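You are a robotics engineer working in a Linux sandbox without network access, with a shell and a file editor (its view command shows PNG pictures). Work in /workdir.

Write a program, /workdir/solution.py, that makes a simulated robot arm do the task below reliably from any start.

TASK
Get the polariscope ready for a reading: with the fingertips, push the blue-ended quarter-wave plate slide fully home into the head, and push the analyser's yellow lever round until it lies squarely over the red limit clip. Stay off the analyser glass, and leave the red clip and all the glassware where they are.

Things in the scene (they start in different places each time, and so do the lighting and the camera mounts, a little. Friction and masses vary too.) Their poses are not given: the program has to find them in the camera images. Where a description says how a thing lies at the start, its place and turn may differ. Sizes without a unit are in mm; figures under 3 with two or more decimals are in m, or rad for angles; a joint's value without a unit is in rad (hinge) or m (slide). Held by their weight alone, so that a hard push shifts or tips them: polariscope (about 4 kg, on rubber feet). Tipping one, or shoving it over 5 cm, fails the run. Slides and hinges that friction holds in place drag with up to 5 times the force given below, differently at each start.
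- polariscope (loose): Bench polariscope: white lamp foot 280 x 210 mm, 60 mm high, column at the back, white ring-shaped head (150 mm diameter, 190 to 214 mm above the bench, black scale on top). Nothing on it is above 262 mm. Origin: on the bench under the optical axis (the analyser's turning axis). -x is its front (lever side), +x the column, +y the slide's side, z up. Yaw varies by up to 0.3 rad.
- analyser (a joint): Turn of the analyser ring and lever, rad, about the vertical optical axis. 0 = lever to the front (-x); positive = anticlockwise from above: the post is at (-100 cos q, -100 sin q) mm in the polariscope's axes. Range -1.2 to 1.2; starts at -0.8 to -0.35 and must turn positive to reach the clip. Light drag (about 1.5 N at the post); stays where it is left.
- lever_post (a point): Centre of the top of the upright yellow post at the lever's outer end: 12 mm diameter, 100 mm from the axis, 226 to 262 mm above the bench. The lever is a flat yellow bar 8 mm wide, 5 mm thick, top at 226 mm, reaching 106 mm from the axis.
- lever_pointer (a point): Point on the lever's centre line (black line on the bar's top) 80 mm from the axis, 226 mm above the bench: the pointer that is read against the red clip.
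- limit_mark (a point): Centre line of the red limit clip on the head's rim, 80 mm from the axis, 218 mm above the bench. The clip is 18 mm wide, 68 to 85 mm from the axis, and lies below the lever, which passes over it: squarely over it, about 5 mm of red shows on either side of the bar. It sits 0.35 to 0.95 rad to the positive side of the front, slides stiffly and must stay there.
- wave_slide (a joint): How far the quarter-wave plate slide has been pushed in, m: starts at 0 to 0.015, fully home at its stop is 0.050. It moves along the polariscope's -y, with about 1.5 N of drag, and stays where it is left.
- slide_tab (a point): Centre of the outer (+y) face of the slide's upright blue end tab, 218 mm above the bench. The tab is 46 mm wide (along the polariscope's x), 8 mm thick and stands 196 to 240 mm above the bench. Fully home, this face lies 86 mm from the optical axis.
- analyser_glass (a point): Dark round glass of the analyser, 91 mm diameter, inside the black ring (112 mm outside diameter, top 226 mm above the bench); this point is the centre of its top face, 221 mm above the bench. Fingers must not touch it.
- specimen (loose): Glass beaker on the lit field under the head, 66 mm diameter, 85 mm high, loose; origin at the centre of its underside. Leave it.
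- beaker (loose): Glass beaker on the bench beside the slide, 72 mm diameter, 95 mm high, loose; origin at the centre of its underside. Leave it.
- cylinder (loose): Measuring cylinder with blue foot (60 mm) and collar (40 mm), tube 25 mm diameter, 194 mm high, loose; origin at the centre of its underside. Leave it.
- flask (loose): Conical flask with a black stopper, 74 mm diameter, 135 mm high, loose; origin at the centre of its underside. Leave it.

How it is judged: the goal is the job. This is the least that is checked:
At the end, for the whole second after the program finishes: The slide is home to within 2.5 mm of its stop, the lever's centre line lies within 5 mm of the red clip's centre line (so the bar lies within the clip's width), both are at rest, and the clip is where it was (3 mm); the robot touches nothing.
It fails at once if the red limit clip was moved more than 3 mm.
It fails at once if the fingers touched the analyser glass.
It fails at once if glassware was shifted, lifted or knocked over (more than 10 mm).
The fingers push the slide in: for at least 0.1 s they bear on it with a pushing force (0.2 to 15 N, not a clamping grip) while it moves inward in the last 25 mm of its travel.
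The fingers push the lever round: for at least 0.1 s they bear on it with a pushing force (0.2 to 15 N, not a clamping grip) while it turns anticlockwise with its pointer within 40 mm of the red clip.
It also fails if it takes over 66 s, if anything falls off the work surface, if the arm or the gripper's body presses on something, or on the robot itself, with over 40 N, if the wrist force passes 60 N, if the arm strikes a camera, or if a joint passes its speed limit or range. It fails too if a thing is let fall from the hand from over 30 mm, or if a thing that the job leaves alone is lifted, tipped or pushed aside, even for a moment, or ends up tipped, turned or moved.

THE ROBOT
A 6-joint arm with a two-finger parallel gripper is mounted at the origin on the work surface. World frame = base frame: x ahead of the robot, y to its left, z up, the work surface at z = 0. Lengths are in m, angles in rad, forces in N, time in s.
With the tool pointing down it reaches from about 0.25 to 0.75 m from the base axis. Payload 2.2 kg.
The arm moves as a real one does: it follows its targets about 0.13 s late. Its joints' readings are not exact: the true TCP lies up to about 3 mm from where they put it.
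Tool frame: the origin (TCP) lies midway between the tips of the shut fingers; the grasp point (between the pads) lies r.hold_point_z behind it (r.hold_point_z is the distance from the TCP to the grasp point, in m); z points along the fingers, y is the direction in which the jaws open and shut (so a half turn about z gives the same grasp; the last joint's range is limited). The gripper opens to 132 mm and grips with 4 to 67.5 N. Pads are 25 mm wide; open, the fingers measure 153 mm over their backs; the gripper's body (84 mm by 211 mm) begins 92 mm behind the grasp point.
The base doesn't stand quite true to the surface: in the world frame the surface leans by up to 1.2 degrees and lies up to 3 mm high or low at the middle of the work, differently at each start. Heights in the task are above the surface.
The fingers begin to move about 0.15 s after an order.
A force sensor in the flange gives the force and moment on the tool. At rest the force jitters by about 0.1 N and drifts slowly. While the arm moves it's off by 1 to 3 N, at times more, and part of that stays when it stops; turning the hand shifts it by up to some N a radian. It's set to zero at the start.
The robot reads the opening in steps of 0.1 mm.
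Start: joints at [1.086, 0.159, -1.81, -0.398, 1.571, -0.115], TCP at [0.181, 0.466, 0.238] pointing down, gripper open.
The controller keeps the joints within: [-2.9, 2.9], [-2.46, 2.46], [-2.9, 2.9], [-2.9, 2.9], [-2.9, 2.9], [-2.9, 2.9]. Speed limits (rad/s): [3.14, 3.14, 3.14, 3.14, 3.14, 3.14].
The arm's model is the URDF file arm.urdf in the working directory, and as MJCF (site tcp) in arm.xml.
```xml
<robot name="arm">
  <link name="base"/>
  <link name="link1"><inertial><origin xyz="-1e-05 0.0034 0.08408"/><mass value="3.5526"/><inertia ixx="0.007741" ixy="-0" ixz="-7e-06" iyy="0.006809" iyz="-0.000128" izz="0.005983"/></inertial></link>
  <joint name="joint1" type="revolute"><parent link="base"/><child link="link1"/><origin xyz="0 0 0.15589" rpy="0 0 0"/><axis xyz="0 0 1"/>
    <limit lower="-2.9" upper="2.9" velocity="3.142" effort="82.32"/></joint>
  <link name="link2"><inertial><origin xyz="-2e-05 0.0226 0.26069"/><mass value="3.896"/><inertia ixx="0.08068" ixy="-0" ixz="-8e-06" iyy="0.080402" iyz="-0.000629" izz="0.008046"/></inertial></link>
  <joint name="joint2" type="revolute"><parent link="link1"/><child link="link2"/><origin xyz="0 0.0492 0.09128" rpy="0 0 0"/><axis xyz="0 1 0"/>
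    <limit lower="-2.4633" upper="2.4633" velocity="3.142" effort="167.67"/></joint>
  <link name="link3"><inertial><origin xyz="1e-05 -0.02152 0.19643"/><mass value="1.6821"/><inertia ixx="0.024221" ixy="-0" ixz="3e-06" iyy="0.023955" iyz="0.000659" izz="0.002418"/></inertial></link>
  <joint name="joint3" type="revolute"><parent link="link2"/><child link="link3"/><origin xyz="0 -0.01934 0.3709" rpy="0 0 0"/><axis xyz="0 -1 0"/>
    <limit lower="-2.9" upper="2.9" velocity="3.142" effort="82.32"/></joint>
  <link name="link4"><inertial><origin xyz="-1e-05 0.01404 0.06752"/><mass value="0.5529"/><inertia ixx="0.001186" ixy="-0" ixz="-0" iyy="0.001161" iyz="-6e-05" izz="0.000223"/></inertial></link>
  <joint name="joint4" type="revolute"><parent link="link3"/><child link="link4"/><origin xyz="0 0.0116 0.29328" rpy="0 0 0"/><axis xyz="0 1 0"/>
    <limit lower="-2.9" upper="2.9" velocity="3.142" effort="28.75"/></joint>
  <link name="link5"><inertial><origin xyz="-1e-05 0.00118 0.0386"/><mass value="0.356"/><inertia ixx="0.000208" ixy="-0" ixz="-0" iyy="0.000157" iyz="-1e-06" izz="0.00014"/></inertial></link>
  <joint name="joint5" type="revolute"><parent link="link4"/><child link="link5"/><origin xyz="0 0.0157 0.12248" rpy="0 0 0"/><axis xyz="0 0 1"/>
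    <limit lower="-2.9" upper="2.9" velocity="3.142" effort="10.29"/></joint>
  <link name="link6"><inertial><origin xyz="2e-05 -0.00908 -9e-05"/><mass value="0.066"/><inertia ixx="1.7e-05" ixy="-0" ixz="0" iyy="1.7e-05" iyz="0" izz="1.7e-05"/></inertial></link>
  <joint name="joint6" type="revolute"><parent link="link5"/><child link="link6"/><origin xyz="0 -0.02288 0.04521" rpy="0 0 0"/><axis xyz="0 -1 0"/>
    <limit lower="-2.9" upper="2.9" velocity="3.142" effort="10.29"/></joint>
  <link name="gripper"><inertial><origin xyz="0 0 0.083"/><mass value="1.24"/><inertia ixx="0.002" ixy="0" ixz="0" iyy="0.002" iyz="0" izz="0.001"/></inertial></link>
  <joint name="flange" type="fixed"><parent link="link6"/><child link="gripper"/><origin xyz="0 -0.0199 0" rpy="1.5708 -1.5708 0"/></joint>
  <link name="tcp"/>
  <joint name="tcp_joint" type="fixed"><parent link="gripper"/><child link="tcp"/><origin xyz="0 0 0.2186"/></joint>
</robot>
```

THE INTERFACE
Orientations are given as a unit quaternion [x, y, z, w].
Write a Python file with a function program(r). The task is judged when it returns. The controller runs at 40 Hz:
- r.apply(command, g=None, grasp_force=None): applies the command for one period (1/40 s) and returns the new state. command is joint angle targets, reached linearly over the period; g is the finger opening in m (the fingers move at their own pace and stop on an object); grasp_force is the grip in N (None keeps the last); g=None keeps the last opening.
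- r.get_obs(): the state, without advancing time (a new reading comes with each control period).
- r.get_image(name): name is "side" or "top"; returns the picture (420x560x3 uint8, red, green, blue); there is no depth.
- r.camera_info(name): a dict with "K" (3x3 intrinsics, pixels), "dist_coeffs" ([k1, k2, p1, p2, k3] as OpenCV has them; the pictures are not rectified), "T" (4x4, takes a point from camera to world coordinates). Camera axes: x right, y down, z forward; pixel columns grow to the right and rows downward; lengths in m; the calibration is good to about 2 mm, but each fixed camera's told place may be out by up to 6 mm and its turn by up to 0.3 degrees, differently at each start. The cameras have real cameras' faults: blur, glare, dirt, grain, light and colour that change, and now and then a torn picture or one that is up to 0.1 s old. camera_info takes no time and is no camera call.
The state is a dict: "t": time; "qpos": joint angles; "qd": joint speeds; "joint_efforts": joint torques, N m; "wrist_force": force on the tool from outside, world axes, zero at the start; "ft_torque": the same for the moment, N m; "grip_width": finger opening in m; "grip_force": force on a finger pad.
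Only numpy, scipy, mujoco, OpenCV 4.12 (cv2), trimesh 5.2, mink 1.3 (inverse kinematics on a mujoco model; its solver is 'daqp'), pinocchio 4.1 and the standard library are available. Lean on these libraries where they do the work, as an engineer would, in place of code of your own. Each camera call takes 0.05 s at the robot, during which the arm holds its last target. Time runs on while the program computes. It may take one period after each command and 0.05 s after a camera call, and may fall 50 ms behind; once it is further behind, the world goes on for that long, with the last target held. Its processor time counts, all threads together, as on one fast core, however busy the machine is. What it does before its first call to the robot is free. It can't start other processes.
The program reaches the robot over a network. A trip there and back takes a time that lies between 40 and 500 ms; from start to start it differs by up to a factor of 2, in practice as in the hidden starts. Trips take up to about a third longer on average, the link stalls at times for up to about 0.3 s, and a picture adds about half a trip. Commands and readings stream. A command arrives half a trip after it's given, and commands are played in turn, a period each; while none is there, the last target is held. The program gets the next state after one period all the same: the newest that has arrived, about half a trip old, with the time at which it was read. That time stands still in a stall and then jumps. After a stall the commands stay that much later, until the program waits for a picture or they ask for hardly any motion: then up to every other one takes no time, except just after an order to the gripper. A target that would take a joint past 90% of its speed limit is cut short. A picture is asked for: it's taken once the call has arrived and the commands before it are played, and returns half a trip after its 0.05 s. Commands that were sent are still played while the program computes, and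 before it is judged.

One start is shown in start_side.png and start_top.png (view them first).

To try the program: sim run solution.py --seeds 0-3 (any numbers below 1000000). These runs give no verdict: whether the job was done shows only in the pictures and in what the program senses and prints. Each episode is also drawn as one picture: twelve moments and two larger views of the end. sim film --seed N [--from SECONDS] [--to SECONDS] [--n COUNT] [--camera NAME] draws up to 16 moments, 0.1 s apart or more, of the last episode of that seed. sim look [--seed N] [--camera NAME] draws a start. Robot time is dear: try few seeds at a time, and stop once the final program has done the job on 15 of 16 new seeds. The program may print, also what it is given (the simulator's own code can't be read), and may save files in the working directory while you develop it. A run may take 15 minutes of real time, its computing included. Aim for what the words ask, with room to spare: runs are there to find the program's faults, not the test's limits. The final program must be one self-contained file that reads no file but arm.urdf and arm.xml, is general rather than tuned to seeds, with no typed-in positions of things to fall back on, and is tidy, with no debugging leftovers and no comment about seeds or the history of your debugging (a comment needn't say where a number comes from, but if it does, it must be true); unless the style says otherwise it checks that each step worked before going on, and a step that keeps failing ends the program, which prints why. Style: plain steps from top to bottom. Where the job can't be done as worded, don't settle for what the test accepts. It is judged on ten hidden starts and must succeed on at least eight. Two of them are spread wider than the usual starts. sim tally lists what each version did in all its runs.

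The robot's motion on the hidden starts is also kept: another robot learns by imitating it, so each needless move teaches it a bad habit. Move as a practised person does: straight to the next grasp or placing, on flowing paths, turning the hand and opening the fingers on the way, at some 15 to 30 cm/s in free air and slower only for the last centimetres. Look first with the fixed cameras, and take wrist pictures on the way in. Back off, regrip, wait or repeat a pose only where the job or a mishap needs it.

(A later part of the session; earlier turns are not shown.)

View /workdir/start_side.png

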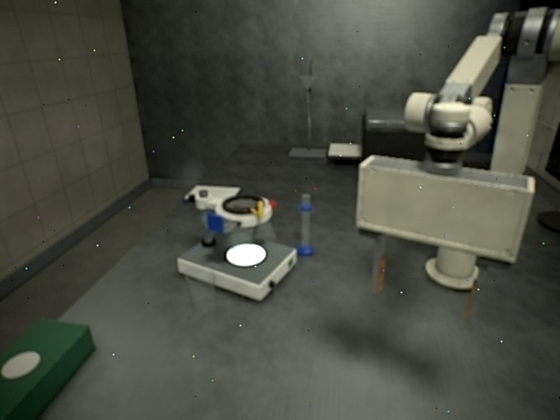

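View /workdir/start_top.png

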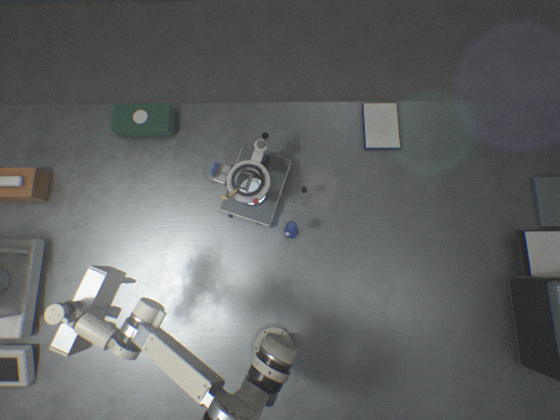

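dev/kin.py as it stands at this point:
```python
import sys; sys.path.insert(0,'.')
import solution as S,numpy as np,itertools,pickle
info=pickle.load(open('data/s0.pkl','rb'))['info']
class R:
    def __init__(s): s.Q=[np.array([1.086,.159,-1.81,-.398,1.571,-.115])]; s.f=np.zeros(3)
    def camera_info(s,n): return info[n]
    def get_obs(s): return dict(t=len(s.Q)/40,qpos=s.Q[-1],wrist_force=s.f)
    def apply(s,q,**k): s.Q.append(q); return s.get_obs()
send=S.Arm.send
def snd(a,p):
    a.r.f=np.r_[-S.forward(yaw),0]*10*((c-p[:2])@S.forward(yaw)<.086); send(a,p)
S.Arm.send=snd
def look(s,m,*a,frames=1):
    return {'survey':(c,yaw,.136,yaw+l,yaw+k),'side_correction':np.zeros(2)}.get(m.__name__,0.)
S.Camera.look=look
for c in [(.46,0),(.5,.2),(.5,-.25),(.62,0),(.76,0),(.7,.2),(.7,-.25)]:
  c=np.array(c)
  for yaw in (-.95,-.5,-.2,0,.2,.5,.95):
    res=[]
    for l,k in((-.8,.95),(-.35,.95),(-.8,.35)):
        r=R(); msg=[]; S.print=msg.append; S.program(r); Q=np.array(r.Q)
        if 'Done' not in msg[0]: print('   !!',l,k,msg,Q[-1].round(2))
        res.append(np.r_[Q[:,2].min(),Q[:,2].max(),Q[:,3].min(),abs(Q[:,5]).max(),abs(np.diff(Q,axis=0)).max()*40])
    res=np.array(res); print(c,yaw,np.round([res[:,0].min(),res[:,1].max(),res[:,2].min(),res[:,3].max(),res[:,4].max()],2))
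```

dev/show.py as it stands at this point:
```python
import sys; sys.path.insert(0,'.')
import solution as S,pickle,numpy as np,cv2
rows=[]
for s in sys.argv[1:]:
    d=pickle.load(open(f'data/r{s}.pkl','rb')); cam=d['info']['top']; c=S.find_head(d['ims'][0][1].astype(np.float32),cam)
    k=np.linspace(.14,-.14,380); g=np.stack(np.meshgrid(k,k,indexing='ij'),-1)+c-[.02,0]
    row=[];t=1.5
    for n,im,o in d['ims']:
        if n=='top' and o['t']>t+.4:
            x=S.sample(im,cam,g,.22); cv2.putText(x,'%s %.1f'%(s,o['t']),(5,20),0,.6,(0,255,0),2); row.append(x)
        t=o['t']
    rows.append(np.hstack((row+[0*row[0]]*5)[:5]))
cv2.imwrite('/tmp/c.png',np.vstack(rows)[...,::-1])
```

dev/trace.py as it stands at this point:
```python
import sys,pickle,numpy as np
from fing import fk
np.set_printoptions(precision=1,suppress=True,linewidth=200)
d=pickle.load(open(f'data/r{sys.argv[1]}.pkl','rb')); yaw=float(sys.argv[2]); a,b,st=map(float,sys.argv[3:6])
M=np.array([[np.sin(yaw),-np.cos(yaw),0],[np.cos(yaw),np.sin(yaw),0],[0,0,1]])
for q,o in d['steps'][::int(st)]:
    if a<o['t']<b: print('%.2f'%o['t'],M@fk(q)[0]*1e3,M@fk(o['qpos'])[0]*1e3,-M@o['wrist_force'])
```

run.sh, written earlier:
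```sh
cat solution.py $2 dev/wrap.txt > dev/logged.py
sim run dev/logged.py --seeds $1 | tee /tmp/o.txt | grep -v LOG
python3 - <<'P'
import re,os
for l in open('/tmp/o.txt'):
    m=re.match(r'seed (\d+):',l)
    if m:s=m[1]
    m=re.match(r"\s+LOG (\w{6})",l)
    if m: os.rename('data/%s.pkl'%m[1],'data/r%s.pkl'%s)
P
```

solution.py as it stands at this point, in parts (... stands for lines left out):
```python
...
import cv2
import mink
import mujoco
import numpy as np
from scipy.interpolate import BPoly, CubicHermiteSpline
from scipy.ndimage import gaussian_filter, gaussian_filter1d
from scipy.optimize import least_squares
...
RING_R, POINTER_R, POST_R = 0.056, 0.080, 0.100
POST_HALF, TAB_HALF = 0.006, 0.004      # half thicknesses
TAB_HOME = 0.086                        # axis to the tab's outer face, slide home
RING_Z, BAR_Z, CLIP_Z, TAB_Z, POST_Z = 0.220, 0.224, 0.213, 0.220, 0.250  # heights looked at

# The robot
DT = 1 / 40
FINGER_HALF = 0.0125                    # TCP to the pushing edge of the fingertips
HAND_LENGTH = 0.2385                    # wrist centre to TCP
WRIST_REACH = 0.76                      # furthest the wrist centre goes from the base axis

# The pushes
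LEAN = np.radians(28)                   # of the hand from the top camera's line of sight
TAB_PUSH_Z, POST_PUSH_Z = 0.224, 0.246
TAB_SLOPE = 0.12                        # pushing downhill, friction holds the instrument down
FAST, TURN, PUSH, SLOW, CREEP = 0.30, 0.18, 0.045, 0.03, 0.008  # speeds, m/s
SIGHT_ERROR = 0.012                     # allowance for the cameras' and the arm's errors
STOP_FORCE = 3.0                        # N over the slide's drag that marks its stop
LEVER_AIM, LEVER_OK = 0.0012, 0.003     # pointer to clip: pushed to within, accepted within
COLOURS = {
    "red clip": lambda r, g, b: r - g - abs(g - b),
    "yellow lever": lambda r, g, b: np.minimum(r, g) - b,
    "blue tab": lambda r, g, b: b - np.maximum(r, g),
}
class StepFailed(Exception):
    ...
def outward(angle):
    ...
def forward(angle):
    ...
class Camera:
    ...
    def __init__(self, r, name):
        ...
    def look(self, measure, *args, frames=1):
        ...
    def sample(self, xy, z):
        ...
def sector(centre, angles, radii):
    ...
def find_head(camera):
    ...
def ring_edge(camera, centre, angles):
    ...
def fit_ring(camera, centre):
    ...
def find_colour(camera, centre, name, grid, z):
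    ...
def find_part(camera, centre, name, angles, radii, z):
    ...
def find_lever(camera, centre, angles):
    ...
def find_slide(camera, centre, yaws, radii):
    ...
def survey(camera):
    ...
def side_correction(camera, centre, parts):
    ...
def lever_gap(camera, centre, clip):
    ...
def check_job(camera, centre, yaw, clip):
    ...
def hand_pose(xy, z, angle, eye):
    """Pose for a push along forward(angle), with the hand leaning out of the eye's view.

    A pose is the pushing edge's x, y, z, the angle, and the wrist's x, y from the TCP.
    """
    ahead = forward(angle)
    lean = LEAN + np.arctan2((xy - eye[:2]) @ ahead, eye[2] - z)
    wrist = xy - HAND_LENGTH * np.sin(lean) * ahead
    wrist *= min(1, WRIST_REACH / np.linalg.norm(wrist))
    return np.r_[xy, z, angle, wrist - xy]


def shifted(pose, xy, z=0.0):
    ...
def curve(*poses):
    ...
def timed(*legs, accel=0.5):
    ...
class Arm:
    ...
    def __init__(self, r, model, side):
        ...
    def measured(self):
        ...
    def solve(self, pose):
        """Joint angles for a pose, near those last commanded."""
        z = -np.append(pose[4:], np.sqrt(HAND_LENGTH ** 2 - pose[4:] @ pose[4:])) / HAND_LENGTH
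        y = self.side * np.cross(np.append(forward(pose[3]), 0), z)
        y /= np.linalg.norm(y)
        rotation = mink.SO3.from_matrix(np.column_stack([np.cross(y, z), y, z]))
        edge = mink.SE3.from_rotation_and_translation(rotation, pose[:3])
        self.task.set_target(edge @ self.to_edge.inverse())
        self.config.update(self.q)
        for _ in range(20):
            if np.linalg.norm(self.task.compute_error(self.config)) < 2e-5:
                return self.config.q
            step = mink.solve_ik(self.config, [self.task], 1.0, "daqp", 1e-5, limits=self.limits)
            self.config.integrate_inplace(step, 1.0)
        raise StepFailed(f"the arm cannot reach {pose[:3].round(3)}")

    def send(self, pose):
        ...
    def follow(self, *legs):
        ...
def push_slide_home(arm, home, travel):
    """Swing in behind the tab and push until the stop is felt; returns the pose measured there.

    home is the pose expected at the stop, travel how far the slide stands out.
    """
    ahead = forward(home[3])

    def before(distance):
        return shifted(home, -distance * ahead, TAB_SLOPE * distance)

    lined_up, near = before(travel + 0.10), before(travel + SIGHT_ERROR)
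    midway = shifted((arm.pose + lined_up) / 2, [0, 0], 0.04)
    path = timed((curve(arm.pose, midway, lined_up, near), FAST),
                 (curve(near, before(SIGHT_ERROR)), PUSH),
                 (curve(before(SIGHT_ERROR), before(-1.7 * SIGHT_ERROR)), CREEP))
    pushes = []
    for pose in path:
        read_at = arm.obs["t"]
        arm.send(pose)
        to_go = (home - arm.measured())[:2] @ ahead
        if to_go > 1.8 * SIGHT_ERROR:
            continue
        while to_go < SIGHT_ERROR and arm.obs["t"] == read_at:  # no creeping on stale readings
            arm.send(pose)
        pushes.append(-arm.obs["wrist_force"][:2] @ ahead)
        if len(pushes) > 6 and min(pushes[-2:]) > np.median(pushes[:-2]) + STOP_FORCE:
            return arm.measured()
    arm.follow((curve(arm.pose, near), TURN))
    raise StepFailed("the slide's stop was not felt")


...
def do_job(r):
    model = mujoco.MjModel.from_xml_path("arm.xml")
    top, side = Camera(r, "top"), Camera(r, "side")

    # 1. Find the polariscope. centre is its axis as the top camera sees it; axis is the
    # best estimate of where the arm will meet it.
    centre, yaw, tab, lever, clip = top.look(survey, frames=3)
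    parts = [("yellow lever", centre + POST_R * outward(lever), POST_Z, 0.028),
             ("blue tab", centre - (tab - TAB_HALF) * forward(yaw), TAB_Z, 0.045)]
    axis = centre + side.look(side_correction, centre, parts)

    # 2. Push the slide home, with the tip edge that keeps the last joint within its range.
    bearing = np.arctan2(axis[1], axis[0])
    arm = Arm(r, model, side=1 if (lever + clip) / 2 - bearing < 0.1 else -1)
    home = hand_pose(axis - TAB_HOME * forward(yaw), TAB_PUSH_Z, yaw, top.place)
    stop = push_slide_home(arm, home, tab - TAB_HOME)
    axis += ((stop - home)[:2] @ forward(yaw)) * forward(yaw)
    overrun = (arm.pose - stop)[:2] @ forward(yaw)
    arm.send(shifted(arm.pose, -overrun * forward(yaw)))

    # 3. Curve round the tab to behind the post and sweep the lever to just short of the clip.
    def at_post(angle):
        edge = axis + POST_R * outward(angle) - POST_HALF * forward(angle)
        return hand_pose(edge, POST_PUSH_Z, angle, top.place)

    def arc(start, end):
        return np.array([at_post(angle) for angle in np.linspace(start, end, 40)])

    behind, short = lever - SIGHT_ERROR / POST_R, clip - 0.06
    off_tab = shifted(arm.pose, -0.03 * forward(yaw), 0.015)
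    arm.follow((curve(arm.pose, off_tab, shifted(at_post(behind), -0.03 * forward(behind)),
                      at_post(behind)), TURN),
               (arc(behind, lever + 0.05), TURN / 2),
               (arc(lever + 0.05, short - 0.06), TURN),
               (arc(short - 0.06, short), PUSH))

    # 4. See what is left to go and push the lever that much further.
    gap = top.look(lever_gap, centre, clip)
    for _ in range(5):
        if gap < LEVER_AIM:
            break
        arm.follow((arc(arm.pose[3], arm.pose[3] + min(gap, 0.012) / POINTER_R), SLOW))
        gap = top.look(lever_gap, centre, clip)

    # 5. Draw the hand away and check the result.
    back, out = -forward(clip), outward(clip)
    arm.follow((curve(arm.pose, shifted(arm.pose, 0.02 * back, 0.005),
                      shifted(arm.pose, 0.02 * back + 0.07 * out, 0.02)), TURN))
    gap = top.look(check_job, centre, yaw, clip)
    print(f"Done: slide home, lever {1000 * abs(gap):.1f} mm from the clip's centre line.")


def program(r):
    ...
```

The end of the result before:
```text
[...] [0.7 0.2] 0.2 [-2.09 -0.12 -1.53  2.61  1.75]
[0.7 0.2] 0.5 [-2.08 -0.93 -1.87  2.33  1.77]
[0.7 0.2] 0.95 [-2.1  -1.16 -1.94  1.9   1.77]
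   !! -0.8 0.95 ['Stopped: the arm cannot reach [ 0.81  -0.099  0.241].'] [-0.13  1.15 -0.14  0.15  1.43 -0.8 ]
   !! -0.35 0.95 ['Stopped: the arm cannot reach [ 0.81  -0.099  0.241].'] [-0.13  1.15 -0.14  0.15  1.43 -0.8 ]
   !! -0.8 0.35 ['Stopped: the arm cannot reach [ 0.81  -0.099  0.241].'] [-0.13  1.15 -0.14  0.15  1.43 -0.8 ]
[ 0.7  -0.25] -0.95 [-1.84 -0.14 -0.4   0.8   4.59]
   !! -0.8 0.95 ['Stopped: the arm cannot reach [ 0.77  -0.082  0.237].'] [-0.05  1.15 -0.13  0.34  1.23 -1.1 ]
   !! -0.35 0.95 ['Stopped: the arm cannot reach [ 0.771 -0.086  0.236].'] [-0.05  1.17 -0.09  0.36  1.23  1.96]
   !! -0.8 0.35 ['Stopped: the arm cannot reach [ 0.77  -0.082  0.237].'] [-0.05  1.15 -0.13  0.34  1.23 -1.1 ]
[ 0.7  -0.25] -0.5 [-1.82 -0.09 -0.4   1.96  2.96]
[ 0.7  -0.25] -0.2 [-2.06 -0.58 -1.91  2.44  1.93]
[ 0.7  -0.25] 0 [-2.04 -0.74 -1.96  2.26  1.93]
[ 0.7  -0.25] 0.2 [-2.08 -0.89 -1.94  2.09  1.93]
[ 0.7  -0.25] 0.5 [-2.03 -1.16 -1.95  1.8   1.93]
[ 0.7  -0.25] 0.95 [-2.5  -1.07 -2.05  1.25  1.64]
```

```bash
cd /workdir; python3 - <<'E'
s=open('solution.py').read()
def rep(a,b):
    global s
    assert s.count(a)==1,a
    s=s.replace(a,b)
rep('''    wrist = xy - HAND_LENGTH * np.sin(lean) * ahead
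    wrist *= min(1, WRIST_REACH / np.linalg.norm(wrist))
    return np.r_[xy, z, angle, wrist - xy]
''','''    return np.r_[xy, z, angle, -HAND_LENGTH * np.sin(lean) * ahead]
''')
rep('''        """Joint angles for a pose, near those last commanded."""
        z = -np.append(pose[4:], np.sqrt(HAND_LENGTH ** 2 - pose[4:] @ pose[4:])) / HAND_LENGTH
''','''        """Joint angles for a pose. Near full stretch the lean gives way to the arm's reach."""
        wrist = pose[:2] + pose[4:]
        reach = np.linalg.norm(wrist)
        wrist *= 1 - 0.015 * np.logaddexp(0, (reach - WRIST_REACH) / 0.015) / reach
        slant = (pose[:2] - wrist) / HAND_LENGTH
        z = np.append(slant, -np.sqrt(1 - slant @ slant))
''')
rep('WRIST_REACH = 0.76 ','WRIST_REACH = 0.75 ')
rep('before(travel + 0.10)','before(travel + 0.08)')
rep('(lever + clip) / 2 - bearing < 0.1','(lever + clip) / 2 < bearing')
open('solution.py','w').write(s)
E
python3 dev/kin.py | awk '/!!/ || $(NF)+0>1.9 || ($NF=="]" && $(NF-1)+0>1.9)'; bash dev/run.sh 0-2;  bash dev/run.sh 11; python3 dev/show.py 0 1 2 11; python3 dev/trace.py 0 -.623 3.5 9 4
```

View /tmp/c.png

```text
[ 0.5  -0.25] -0.5 [-2.63 -1.3  -1.81  2.67  2.  ]
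[ 0.5  -0.25] -0.2 [-2.58 -1.47 -2.04  2.42  2.01]
[ 0.5  -0.25] 0 [-2.61 -1.57 -2.05  2.25  2.  ]
[ 0.5  -0.25] 0.2 [-2.63 -1.7  -2.05  2.07  2.  ]
[ 0.5  -0.25] 0.5 [-2.54 -1.81 -2.06  1.76  2.  ]
   !! -0.8 0.95 ['Stopped: the arm cannot reach [ 0.339 -0.098  0.241].'] [-0.28 -0.24 -2.86 -1.64  1.38  0.1 ]
   !! -0.35 0.95 ['Stopped: the arm cannot reach [ 0.339 -0.098  0.241].'] [-0.28 -0.24 -2.86 -1.64  1.38  0.1 ]
   !! -0.8 0.35 ['Stopped: the arm cannot reach [ 0.339 -0.098  0.241].'] [-0.28 -0.24 -2.86 -1.64  1.38  0.1 ]
[ 0.5  -0.25] 0.95 [-2.86 -1.81 -1.64  0.36  2.45]
   !! -0.8 0.95 ["Stopped: the slide's stop was not felt."] [ 0.04  1.05 -0.78 -0.86  1.59 -0.67]
   !! -0.35 0.95 ["Stopped: the slide's stop was not felt."] [ 0.04  1.05 -0.78 -0.86  1.59 -0.67]
   !! -0.8 0.35 ["Stopped: the slide's stop was not felt."] [ 0.04  1.05 -0.78 -0.86  1.59 -0.67]
   !! -0.8 0.95 ["Stopped: the slide's stop was not felt."] [ 0.26  1.01 -0.77 -0.74  1.61 -0.39]
   !! -0.35 0.95 ["Stopped: the slide's stop was not felt."] [ 0.26  1.01 -0.77 -0.74  1.61 -0.39]
   !! -0.8 0.35 ["Stopped: the slide's stop was not felt."] [ 0.26  1.01 -0.77 -0.74  1.61 -0.39]
[ 0.7  -0.25] -0.5 [-2.07 -0.52 -1.57  2.5   1.92]
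[ 0.7  -0.25] -0.2 [-2.06 -0.63 -1.91  2.44  1.93]
[ 0.7  -0.25] 0 [-2.04 -0.75 -1.96  2.26  1.93]
[ 0.7  -0.25] 0.2 [-2.08 -0.89 -1.94  2.08  1.93]
[ 0.7  -0.25] 0.5 [-2.03 -1.17 -1.95  1.8   1.93]
seed 0: ran (14.47 s, 0.06 s of it while the program computed)
  peaks (forces smoothed over 0.04 s; joint_speed as a share of its limit): {'wrist_N': 15.81, 'joint_speed': 0.43}
  printed:
    Done: slide home, lever 0.6 mm from the clip's centre line.
seed 1: ran (14.54 s, 0.05 s of it while the program computed)
  peaks (forces smoothed over 0.04 s; joint_speed as a share of its limit): {'wrist_N': 18.73, 'joint_speed': 0.56}
  printed:
    Done: slide home, lever 0.0 mm from the clip's centre line.
seed 2: ran (15.3 s, 0.07 s of it while the program computed)
  peaks (forces smoothed over 0.04 s; joint_speed as a share of its limit): {'wrist_N': 12.52, 'joint_speed': 0.37}
  printed:
    Stopped: the analyser ring is hidden or has shifted.
seed 0 drawn, picture: /workdir/pics/film_22_0.png
seed 1 drawn, picture: /workdir/pics/film_22_1.png
seed 2 drawn, picture: /workdir/pics/film_22_2.png
3 run
seed 11: ran (14.42 s)
  peaks (forces smoothed over 0.04 s; joint_speed as a share of its limit): {'wrist_N': 16.85, 'joint_speed': 0.43}
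  printed:
    Done: slide home, lever 0.1 mm from the clip's centre line.
seed 11 drawn, picture: /workdir/pics/film_23_11.png
1 run
3.58 [-472.   566.5  231.5] [-491.4  514.2  243.8] [ 0.8 -1.9  1.2]
3.69 [-462.6  573.9  229.5] [-483.1  538.9  238.8] [-0.4 -1.4  1.8]
3.78 [-455.4  575.5  228.4] [-476.1  556.2  236.2] [ 0.  -1.6  1.6]
3.88 [-450.7  575.6  227.7] [-467.9  569.5  236.3] [ 0.6 -2.8  0.8]
3.98 [-446.2  575.6  227.1] [-459.2  574.5  232.2] [ 0.  -0.8  0.9]
4.09 [-441.7  575.6  226.6] [-453.6  576.3  228.5] [ 0.6 -1.1  1.5]
4.18 [-437.2  575.6  226. ] [-449.8  576.6  225.6] [ 0.1 -1.4  1.6]
4.28 [-432.8  575.6  225.4] [-445.   575.8  222.9] [ 0.5 -1.1  2.6]
4.39 [-428.3  575.6  224.8] [-441.   575.3  223.5] [ 7.7 -5.7  8.1]
4.49 [-423.8  575.5  224.2] [-437.   575.1  223.4] [ 8.5 -8.6  5.6]
4.59 [-419.3  575.5  223.7] [-432.2  575.1  223.3] [ 8.1 -9.1  4.8]
4.69 [-414.9  575.5  223.1] [-427.6  575.2  223.1] [ 7.8 -8.4  3.2]
4.78 [-411.3  575.5  222.6] [-423.7  575.3  223. ] [ 7.5 -7.9  3. ]
4.88 [-410.   575.5  222.5] [-419.4  575.4  222.9] [ 8.  -7.9  1.5]
4.99 [-409.2  575.5  222.4] [-415.   575.4  222.8] [ 7.6 -7.9  0.7]
5.09 [-408.5  575.5  222.3] [-412.6  575.5  222.8] [ 7.6 -7.4  0.8]
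5.19 [-407.7  575.5  222.2] [-411.6  575.5  222.7] [ 6.6 -7.3 -0.2]
5.29 [-406.9  575.5  222.1] [-410.8  575.5  222.7] [ 7.4 -7.4 -0.2]
5.38 [-406.1  575.5  222. ] [-410.2  575.5  222.7] [ 8.2 -7.1 -0.4]
5.49 [-405.3  575.5  221.9] [-409.3  575.5  222.7] [ 7.6 -7.7 -0.5]
5.59 [-404.5  575.5  221.8] [-408.6  575.5  222.6] [ 7.4 -6.7 -0.3]
5.69 [-403.7  575.5  221.7] [-407.8  575.5  222.6] [ 7.3 -7.3 -0.5]
5.79 [-402.9  575.5  221.6] [-407.1  575.5  222.6] [ 8.  -7.4 -0.9]
5.88 [-402.1  575.5  221.5] [-406.3  575.5  222.6] [ 8.1 -7.2 -1.1]
5.98 [-401.3  575.5  221.4] [-405.6  575.6  222.6] [ 7.9 -6.8 -1.4]
6.08 [-400.5  575.5  221.3] [-404.8  575.6  222.5] [ 8.5 -6.4 -0.7]
6.19 [-399.7  575.5  221.2] [-404.   575.6  222.5] [ 8.  -7.  -1.1]
6.28 [-398.9  575.5  221.1] [-403.4  575.6  222.5] [ 8.1 -6.7 -1.3]
6.39 [-398.1  575.5  221. ] [-402.5  575.6  222.5] [ 8.  -7.1 -1.9]
6.49 [-397.3  575.5  220.9] [-401.8  575.6  222.5] [ 8.4 -6.7 -2.3]
6.58 [-396.5  575.5  220.8] [-401.7  575.6  222.5] [10.9 -7.4 -1.8]
6.69 [-402.   575.5  221. ] [-401.5  575.5  222.6] [13.1 -8.1 -1.3]
6.79 [-405.3  575.3  222.8] [-401.4  575.5  222.7] [14.1 -8.3 -0.6]
6.88 [-411.2  573.9  226.7] [-401.5  575.6  223. ] [11.8 -6.5  6.1]
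6.99 [-416.   570.2  231.3] [-401.6  575.6  223.1] [ 8.6 -5.5  8.9]
7.09 [-417.3  564.5  235.4] [-402.7  575.5  225.2] [-0.1 -0.3  1.9]
7.19 [-415.6  557.9  238.5] [-407.2  574.1  230.5] [ 1.1 -1.6  1.4]
7.29 [-411.7  550.4  240.9] [-411.5  569.2  232.6] [-1.  -2.6  1.4]
7.38 [-405.8  541.8  242.7] [-414.8  562.9  234.3] [ 1.2 -3.9  1.7]
7.49 [-398.3  532.3  243.8] [-412.7  554.1  237.5] [ 1.1 -3.  -0.2]
7.58 [-391.5  524.   244.2] [-408.5  546.7  238.8] [ 0.9 -5.1  2.7]
7.68 [-387.5  518.3  244.1] [-401.3  537.2  240.5] [-1.  -4.9  0.9]
7.79 [-383.8  513.2  244.1] [-393.1  527.7  241.7] [-0.6 -5.4  1.1]
7.89 [-379.5  508.1  244. ] [-387.8  520.5  242.3] [ 0.3 -5.4  1.1]
7.99 [-373.3  501.7  243.8] [-382.9  515.8  242.4] [-1.3 -5.2  1.5]
8.09 [-364.3  494.2  243.6] [-378.   511.9  242.3] [ 3.2 -4.8  0.7]
8.19 [-354.1  487.5  243.3] [-372.3  506.6  242.2] [ 3.5 -4.4  0.9]
8.29 [-343.2  482.   243. ] [-364.6  499.7  241.9] [ 3.2 -4.6  1.4]
8.38 [-331.9  478.   242.6] [-355.8  493.2  241.7] [ 2.8 -2.3  0.7]
8.49 [-320.4  475.4  242.2] [-344.4  486.5  241.5] [ 3.2 -1.7  1.3]
8.59 [-308.9  474.1  241.8] [-333.3  481.8  241.2] [ 2.7 -1.9  3.1]
8.69 [-297.4  474.2  241.4] [-321.9  478.5  240.8] [ 2.2 -1.5  2.4]
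8.78 [-286.2  475.5  240.9] [-311.4  476.8  240.5] [ 3.2 -2.4  2.5]
8.88 [-275.5  478.   240.5] [-300.   476.1  240.1] [ 2.4 -1.   4. ]
8.98 [-266.8  480.9  240.2] [-288.8  476.8  239.8] [ 1.8 -0.8  2.6]
Traceback (most recent call last):
  File "/workdir/dev/show.py", line 5, in <module>
    d=pickle.load(open(f'data/r{s}.pkl','rb')); cam=d['info']['top']; c=S.find_head(d['ims'][0][1].astype(np.float32),cam)
                                                                        ~~~~~~~~~~~^^^^^^^^^^^^^^^^^^^^^^^^^^^^^^^^^^^^^^^
TypeError: find_head() takes 1 positional argument but 2 were given
```

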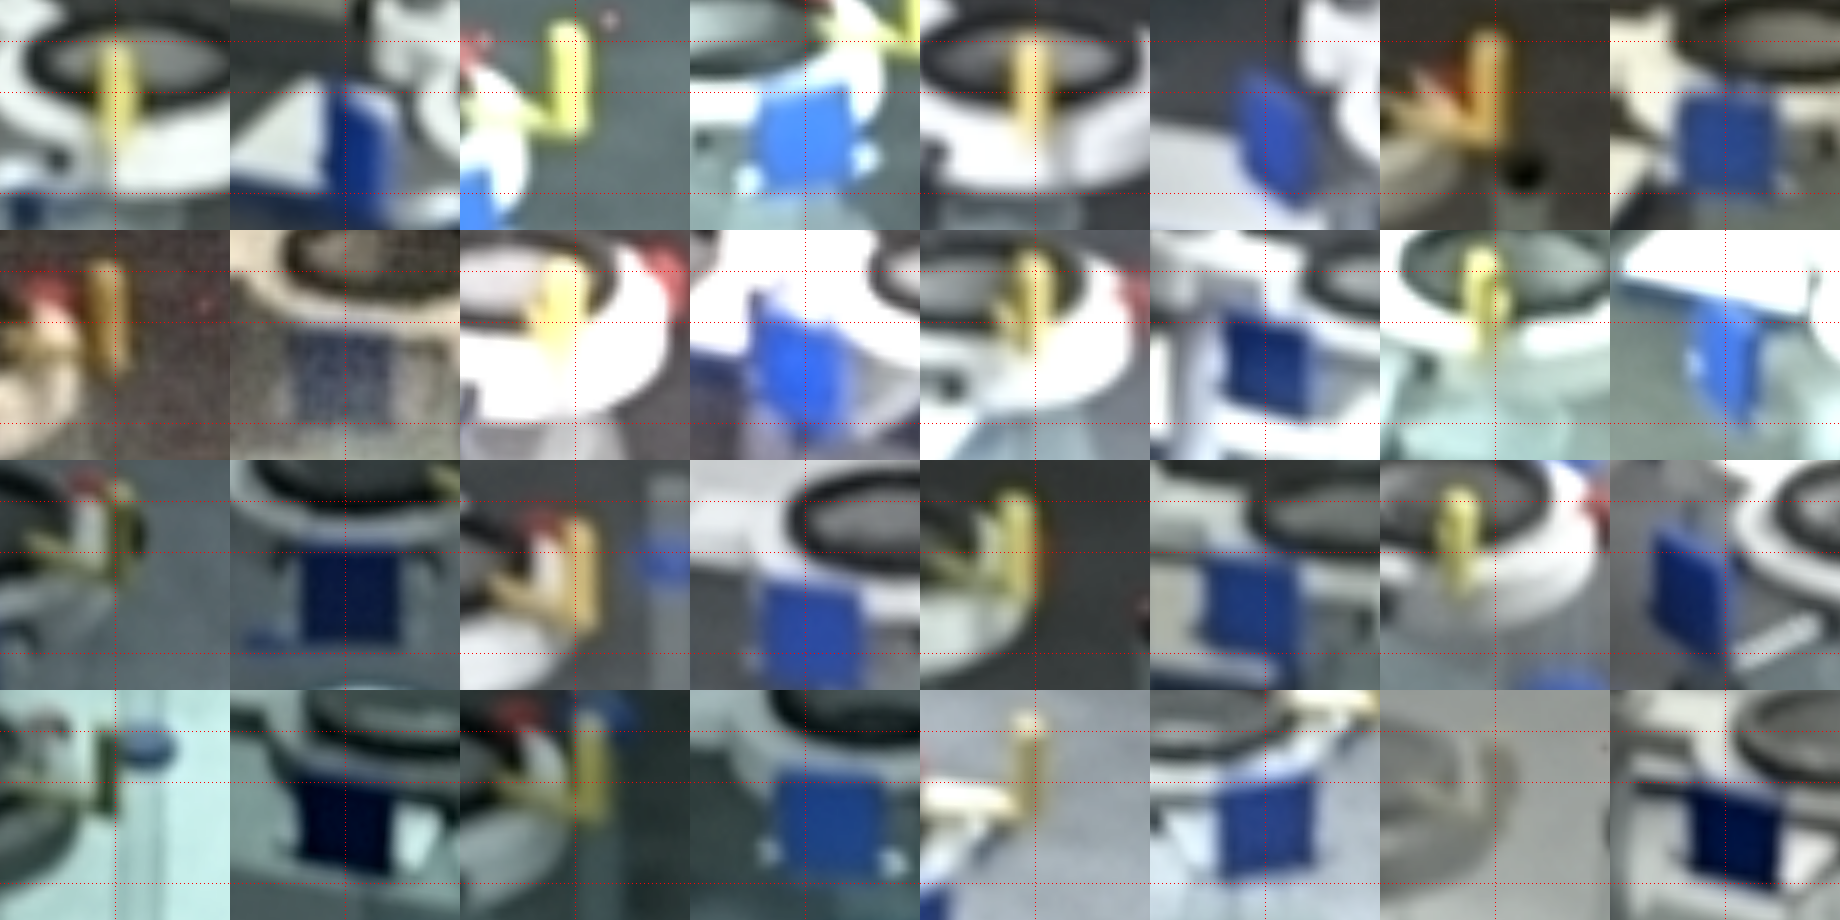

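```bash
cd /workdir; cat > dev/show.py <<'E'
import sys; sys.path.insert(0,'.')
import solution as S,pickle,numpy as np,cv2,types
rows=[]
for s in sys.argv[1:]:
    d=pickle.load(open(f'data/r{s}.pkl','rb')); cam=S.Camera(types.SimpleNamespace(camera_info=d['info'].get),'top'); cam.image=d['ims'][0][1].astype(np.float32); c=S.find_head(cam)
    k=np.linspace(.14,-.14,380); g=np.stack(np.meshgrid(k,k,indexing='ij'),-1)+c-[.02,0]
    row=[];t=-1
    for n,im,o in d['ims']:
        if n=='top' and o['t']>t+.4:
            cam.image=im; x=cam.sample(g,.22); cv2.putText(x,'%s %.1f'%(s,o['t']),(5,20),0,.6,(0,255,0),2); row.append(x)
        t=o['t']
    rows.append(np.hstack((row+[0*row[0]]*5)[:5]))
cv2.imwrite('/tmp/c.png',np.vstack(rows)[...,::-1])
E
python3 dev/show.py 0 1 2 11;python3 dev/trace.py 1 .48 5.3 7.2 2;  python3 dev/trace.py 11 -.43 3.5 8.5 4
```

View /tmp/c.png

```text
5.33 [155.  456.8 218. ] [152.9 457.2 218.6] [13.3  1.8 -3.8]
5.38 [155.4 456.8 217.9] [153.2 457.2 218.5] [12.8  2.  -3.5]
5.43 [155.8 456.8 217.9] [153.6 457.1 218.4] [12.2  2.1 -3.7]
5.48 [156.2 456.8 217.8] [154.  457.1 218.4] [12.8  2.  -3.6]
5.53 [156.6 456.8 217.8] [154.4 457.1 218.3] [12.4  1.9 -3.8]
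5.58 [157.  456.8 217.7] [154.8 457.1 218.3] [12.3  2.  -3.7]
5.63 [157.4 456.8 217.7] [155.2 457.1 218.2] [12.8  2.4 -3.6]
5.67 [157.8 456.8 217.6] [155.5 457.1 218.2] [12.7  2.8 -3.5]
5.72 [158.2 456.8 217.6] [155.9 457.1 218.1] [12.8  2.5 -3.3]
5.78 [158.6 456.8 217.6] [156.4 457.  218. ] [12.8  2.4 -3.7]
5.83 [159.  456.8 217.5] [156.8 457.  218. ] [12.   2.5 -3.5]
5.88 [159.4 456.8 217.5] [157.2 457.  217.9] [12.5  2.6 -3.4]
5.92 [159.8 456.8 217.4] [157.5 457.  217.9] [12.9  2.6 -3.5]
5.98 [160.1 456.8 217.4] [158.  457.  217.8] [13.1  3.4 -3.3]
6.03 [160.5 456.8 217.3] [158.4 457.  217.7] [12.7  2.6 -2.9]
6.08 [160.9 456.8 217.3] [158.8 457.  217.6] [12.4  1.8 -3.7]
6.13 [161.3 456.8 217.2] [159.2 457.  217.6] [12.9  1.9 -3.1]
6.17 [161.7 456.8 217.2] [159.6 457.  217.6] [12.9  2.8 -3.1]
6.23 [162.1 456.8 217.1] [160.  456.9 217.5] [13.3  2.4 -3. ]
6.27 [162.5 456.8 217.1] [160.3 456.9 217.4] [13.4  2.7 -3.4]
6.33 [162.9 456.8 217. ] [160.8 456.9 217.4] [13.4  2.7 -2.9]
6.38 [163.3 456.8 217. ] [161.  457.  217.3] [15.2  3.7 -4.3]
6.43 [163.7 456.8 216.9] [161.2 457.1 217.3] [17.5  4.4 -6.1]
6.48 [161.  456.8 217. ] [161.3 457.1 217.2] [18.4  5.5 -6.9]
6.53 [160.3 456.8 217.4] [161.3 457.2 217.2] [20.1  6.6 -8.2]
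6.58 [158.7 456.7 218.3] [161.4 457.2 217.2] [21.7  7.6 -9.6]
6.62 [156.2 456.3 219.7] [161.4 457.3 217.2] [ 22.2   7.6 -10.3]
6.67 [153.2 455.4 221.7] [161.4 457.3 217.2] [ 22.    7.7 -10. ]
6.72 [150.4 453.8 223.9] [161.4 457.3 217.2] [ 21.9   7.7 -10.1]
6.78 [148.2 451.6 226.2] [161.4 457.2 217.1] [ 21.4   4.9 -11.4]
6.83 [146.8 448.7 228.5] [160.9 455.8 215.7] [11.1  1.6 -0.3]
6.88 [146.3 445.3 230.5] [159.7 452.2 212.7] [7.1 3.4 2.7]
6.93 [146.6 441.7 232.3] [157.5 449.1 212. ] [8.1 3.7 2.3]
6.97 [147.4 438.  233.9] [155.6 447.7 213.2] [8.7 3.4 1.7]
7.03 [148.8 434.2 235.2] [153.4 446.1 215.7] [7.3 3.5 1.4]
7.08 [150.7 430.2 236.4] [150.8 444.4 218.3] [8.8 3.3 1.1]
7.12 [153.  426.  237.5] [148.7 442.1 220.8] [9.3 3.  0.2]
7.17 [155.7 421.7 238.4] [148.  439.3 223. ] [9.4 3.  1.3]
3.60 [-460.   534.7  225.8] [-470.4  534.6  226.3] [-0.3 -0.4 -0.8]
3.69 [-455.5  534.7  225.2] [-467.6  534.5  226.6] [7.9 0.4 0.4]
3.72 [-451.   534.7  224.7] [-467.2  534.4  226.7] [ 8.4 -0.4  2.1]
3.72 [-446.6  534.6  224.1] [-467.2  534.4  226.7] [ 8.4 -0.4  2.1]
3.99 [-442.1  534.6  223.6] [-458.7  534.3  226.5] [ 7.9 -3.2 -1. ]
4.10 [-438.3  534.6  223.1] [-457.9  534.3  226.5] [ 7.9 -2.1 -2. ]
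4.20 [-436.9  534.6  223. ] [-455.   534.3  226.4] [ 8.3 -1.5 -2.4]
4.29 [-436.1  534.6  222.9] [-451.1  534.3  226.4] [ 7.8 -1.1 -2.9]
4.40 [-435.4  534.6  222.8] [-446.5  534.3  226.3] [ 8.2 -1.1 -5.4]
4.50 [-434.6  534.6  222.7] [-442.9  534.3  226.3] [ 7.5 -0.8 -5.9]
4.60 [-433.8  534.6  222.6] [-441.1  534.3  226.3] [ 7.8 -0.3 -6.1]
4.70 [-433.   534.6  222.5] [-440.2  534.3  226.2] [ 7.8 -1.  -6.3]
4.80 [-432.2  534.6  222.4] [-439.5  534.3  226.2] [ 8.4 -0.7 -6.9]
4.90 [-431.4  534.6  222.3] [-438.8  534.3  226.2] [ 8.4 -0.2 -6.8]
5.00 [-430.6  534.6  222.2] [-438.   534.3  226.2] [ 7.5 -0.3 -7. ]
5.10 [-429.8  534.6  222.1] [-437.3  534.3  226.2] [ 7.2  0.5 -7.4]
5.20 [-429.   534.6  222. ] [-436.5  534.3  226.1] [ 7.6 -0.  -7.6]
5.30 [-428.2  534.6  221.9] [-435.8  534.3  226.1] [ 7.9  0.2 -7.5]
5.40 [-427.4  534.6  221.8] [-435.   534.3  226. ] [ 7.9  0.1 -7.6]
5.50 [-426.6  534.6  221.7] [-434.2  534.3  225.9] [ 7.4  0.3 -7.7]
5.60 [-425.8  534.6  221.6] [-433.4  534.3  225.8] [ 7.2 -0.  -7.6]
5.70 [-425.   534.6  221.5] [-432.6  534.3  225.7] [ 7.1 -0.3 -7.7]
5.80 [-424.2  534.6  221.4] [-431.8  534.3  225.6] [ 7.2 -0.4 -7.9]
5.90 [-423.4  534.6  221.3] [-431.   534.3  225.5] [ 7.  -0.8 -8.1]
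6.00 [-422.6  534.6  221.2] [-430.2  534.3  225.4] [ 7.7 -0.4 -7.9]
6.10 [-421.8  534.6  221.1] [-429.5  534.3  225.3] [ 7.2  0.5 -8.1]
6.19 [-421.1  534.6  221. ] [-428.7  534.3  225.3] [ 8.   0.8 -8.2]
6.30 [-420.3  534.6  220.9] [-427.8  534.3  225.1] [ 7.5  0.6 -8.2]
6.40 [-419.5  534.6  220.8] [-427.1  534.3  225.1] [ 7.6 -0.1 -7.8]
6.50 [-418.7  534.6  220.7] [-426.3  534.3  224.9] [ 8.   0.6 -7.5]
6.60 [-417.9  534.6  220.6] [-425.5  534.3  224.8] [ 8.1  0.7 -8.1]
6.70 [-417.1  534.6  220.5] [-424.9  534.3  224.8] [ 9.7  0.8 -6.9]
6.79 [-416.3  534.6  220.4] [-424.8  534.3  224.9] [11.1 -0.1 -6.2]
6.90 [-425.7  534.6  220.9] [-424.7  534.2  225. ] [13.7 -1.2 -5.7]
7.00 [-429.8  534.1  223.2] [-424.6  534.2  225. ] [16.4 -2.1 -5.2]
7.10 [-435.8  531.9  227.5] [-424.4  534.1  225. ] [15.8 -1.6 -5.5]
7.20 [-439.5  526.9  232.2] [-424.2  534.2  225.2] [11.   1.5 -0.5]
7.30 [-439.5  520.   236.2] [-424.4  534.6  225.1] [ 4.9  4.7 -1.2]
7.40 [-436.7  512.2  239.2] [-425.4  535.9  226.5] [ 0.2  0.  -0.1]
7.50 [-431.7  503.7  241.4] [-430.   535.2  230.4] [0.7 0.4 0.1]
7.60 [-424.7  494.1  243.1] [-434.1  530.9  233.9] [ 0.1 -0.1 -1.4]
7.70 [-416.8  484.6  243.9] [-436.3  524.3  234.7] [ 0.5 -0.  -1.5]
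7.79 [-410.9  477.5  244.1] [-437.2  516.6  238.6] [ 1.4 -0.8 -0.8]
7.89 [-407.   472.2  244.1] [-432.7  506.   240.3] [-0.3  1.9 -0.4]
8.00 [-402.9  467.3  244.1] [-425.2  495.4  241.8] [ 0.9  1.  -1.5]
8.09 [-397.9  462.1  244. ] [-418.1  487.   243. ] [ 0.6  0.6 -0.9]
8.20 [-390.3  455.3  243.9] [-411.4  478.8  243.7] [0.4 1.1 0.1]
8.30 [-380.3  448.2  243.7] [-406.3  473.9  243.9] [ 0.1  0.6 -0.4]
8.40 [-369.4  442.3  243.5] [-401.4  470.2  243.9] [ 4.1 -0.2 -0.3]
```

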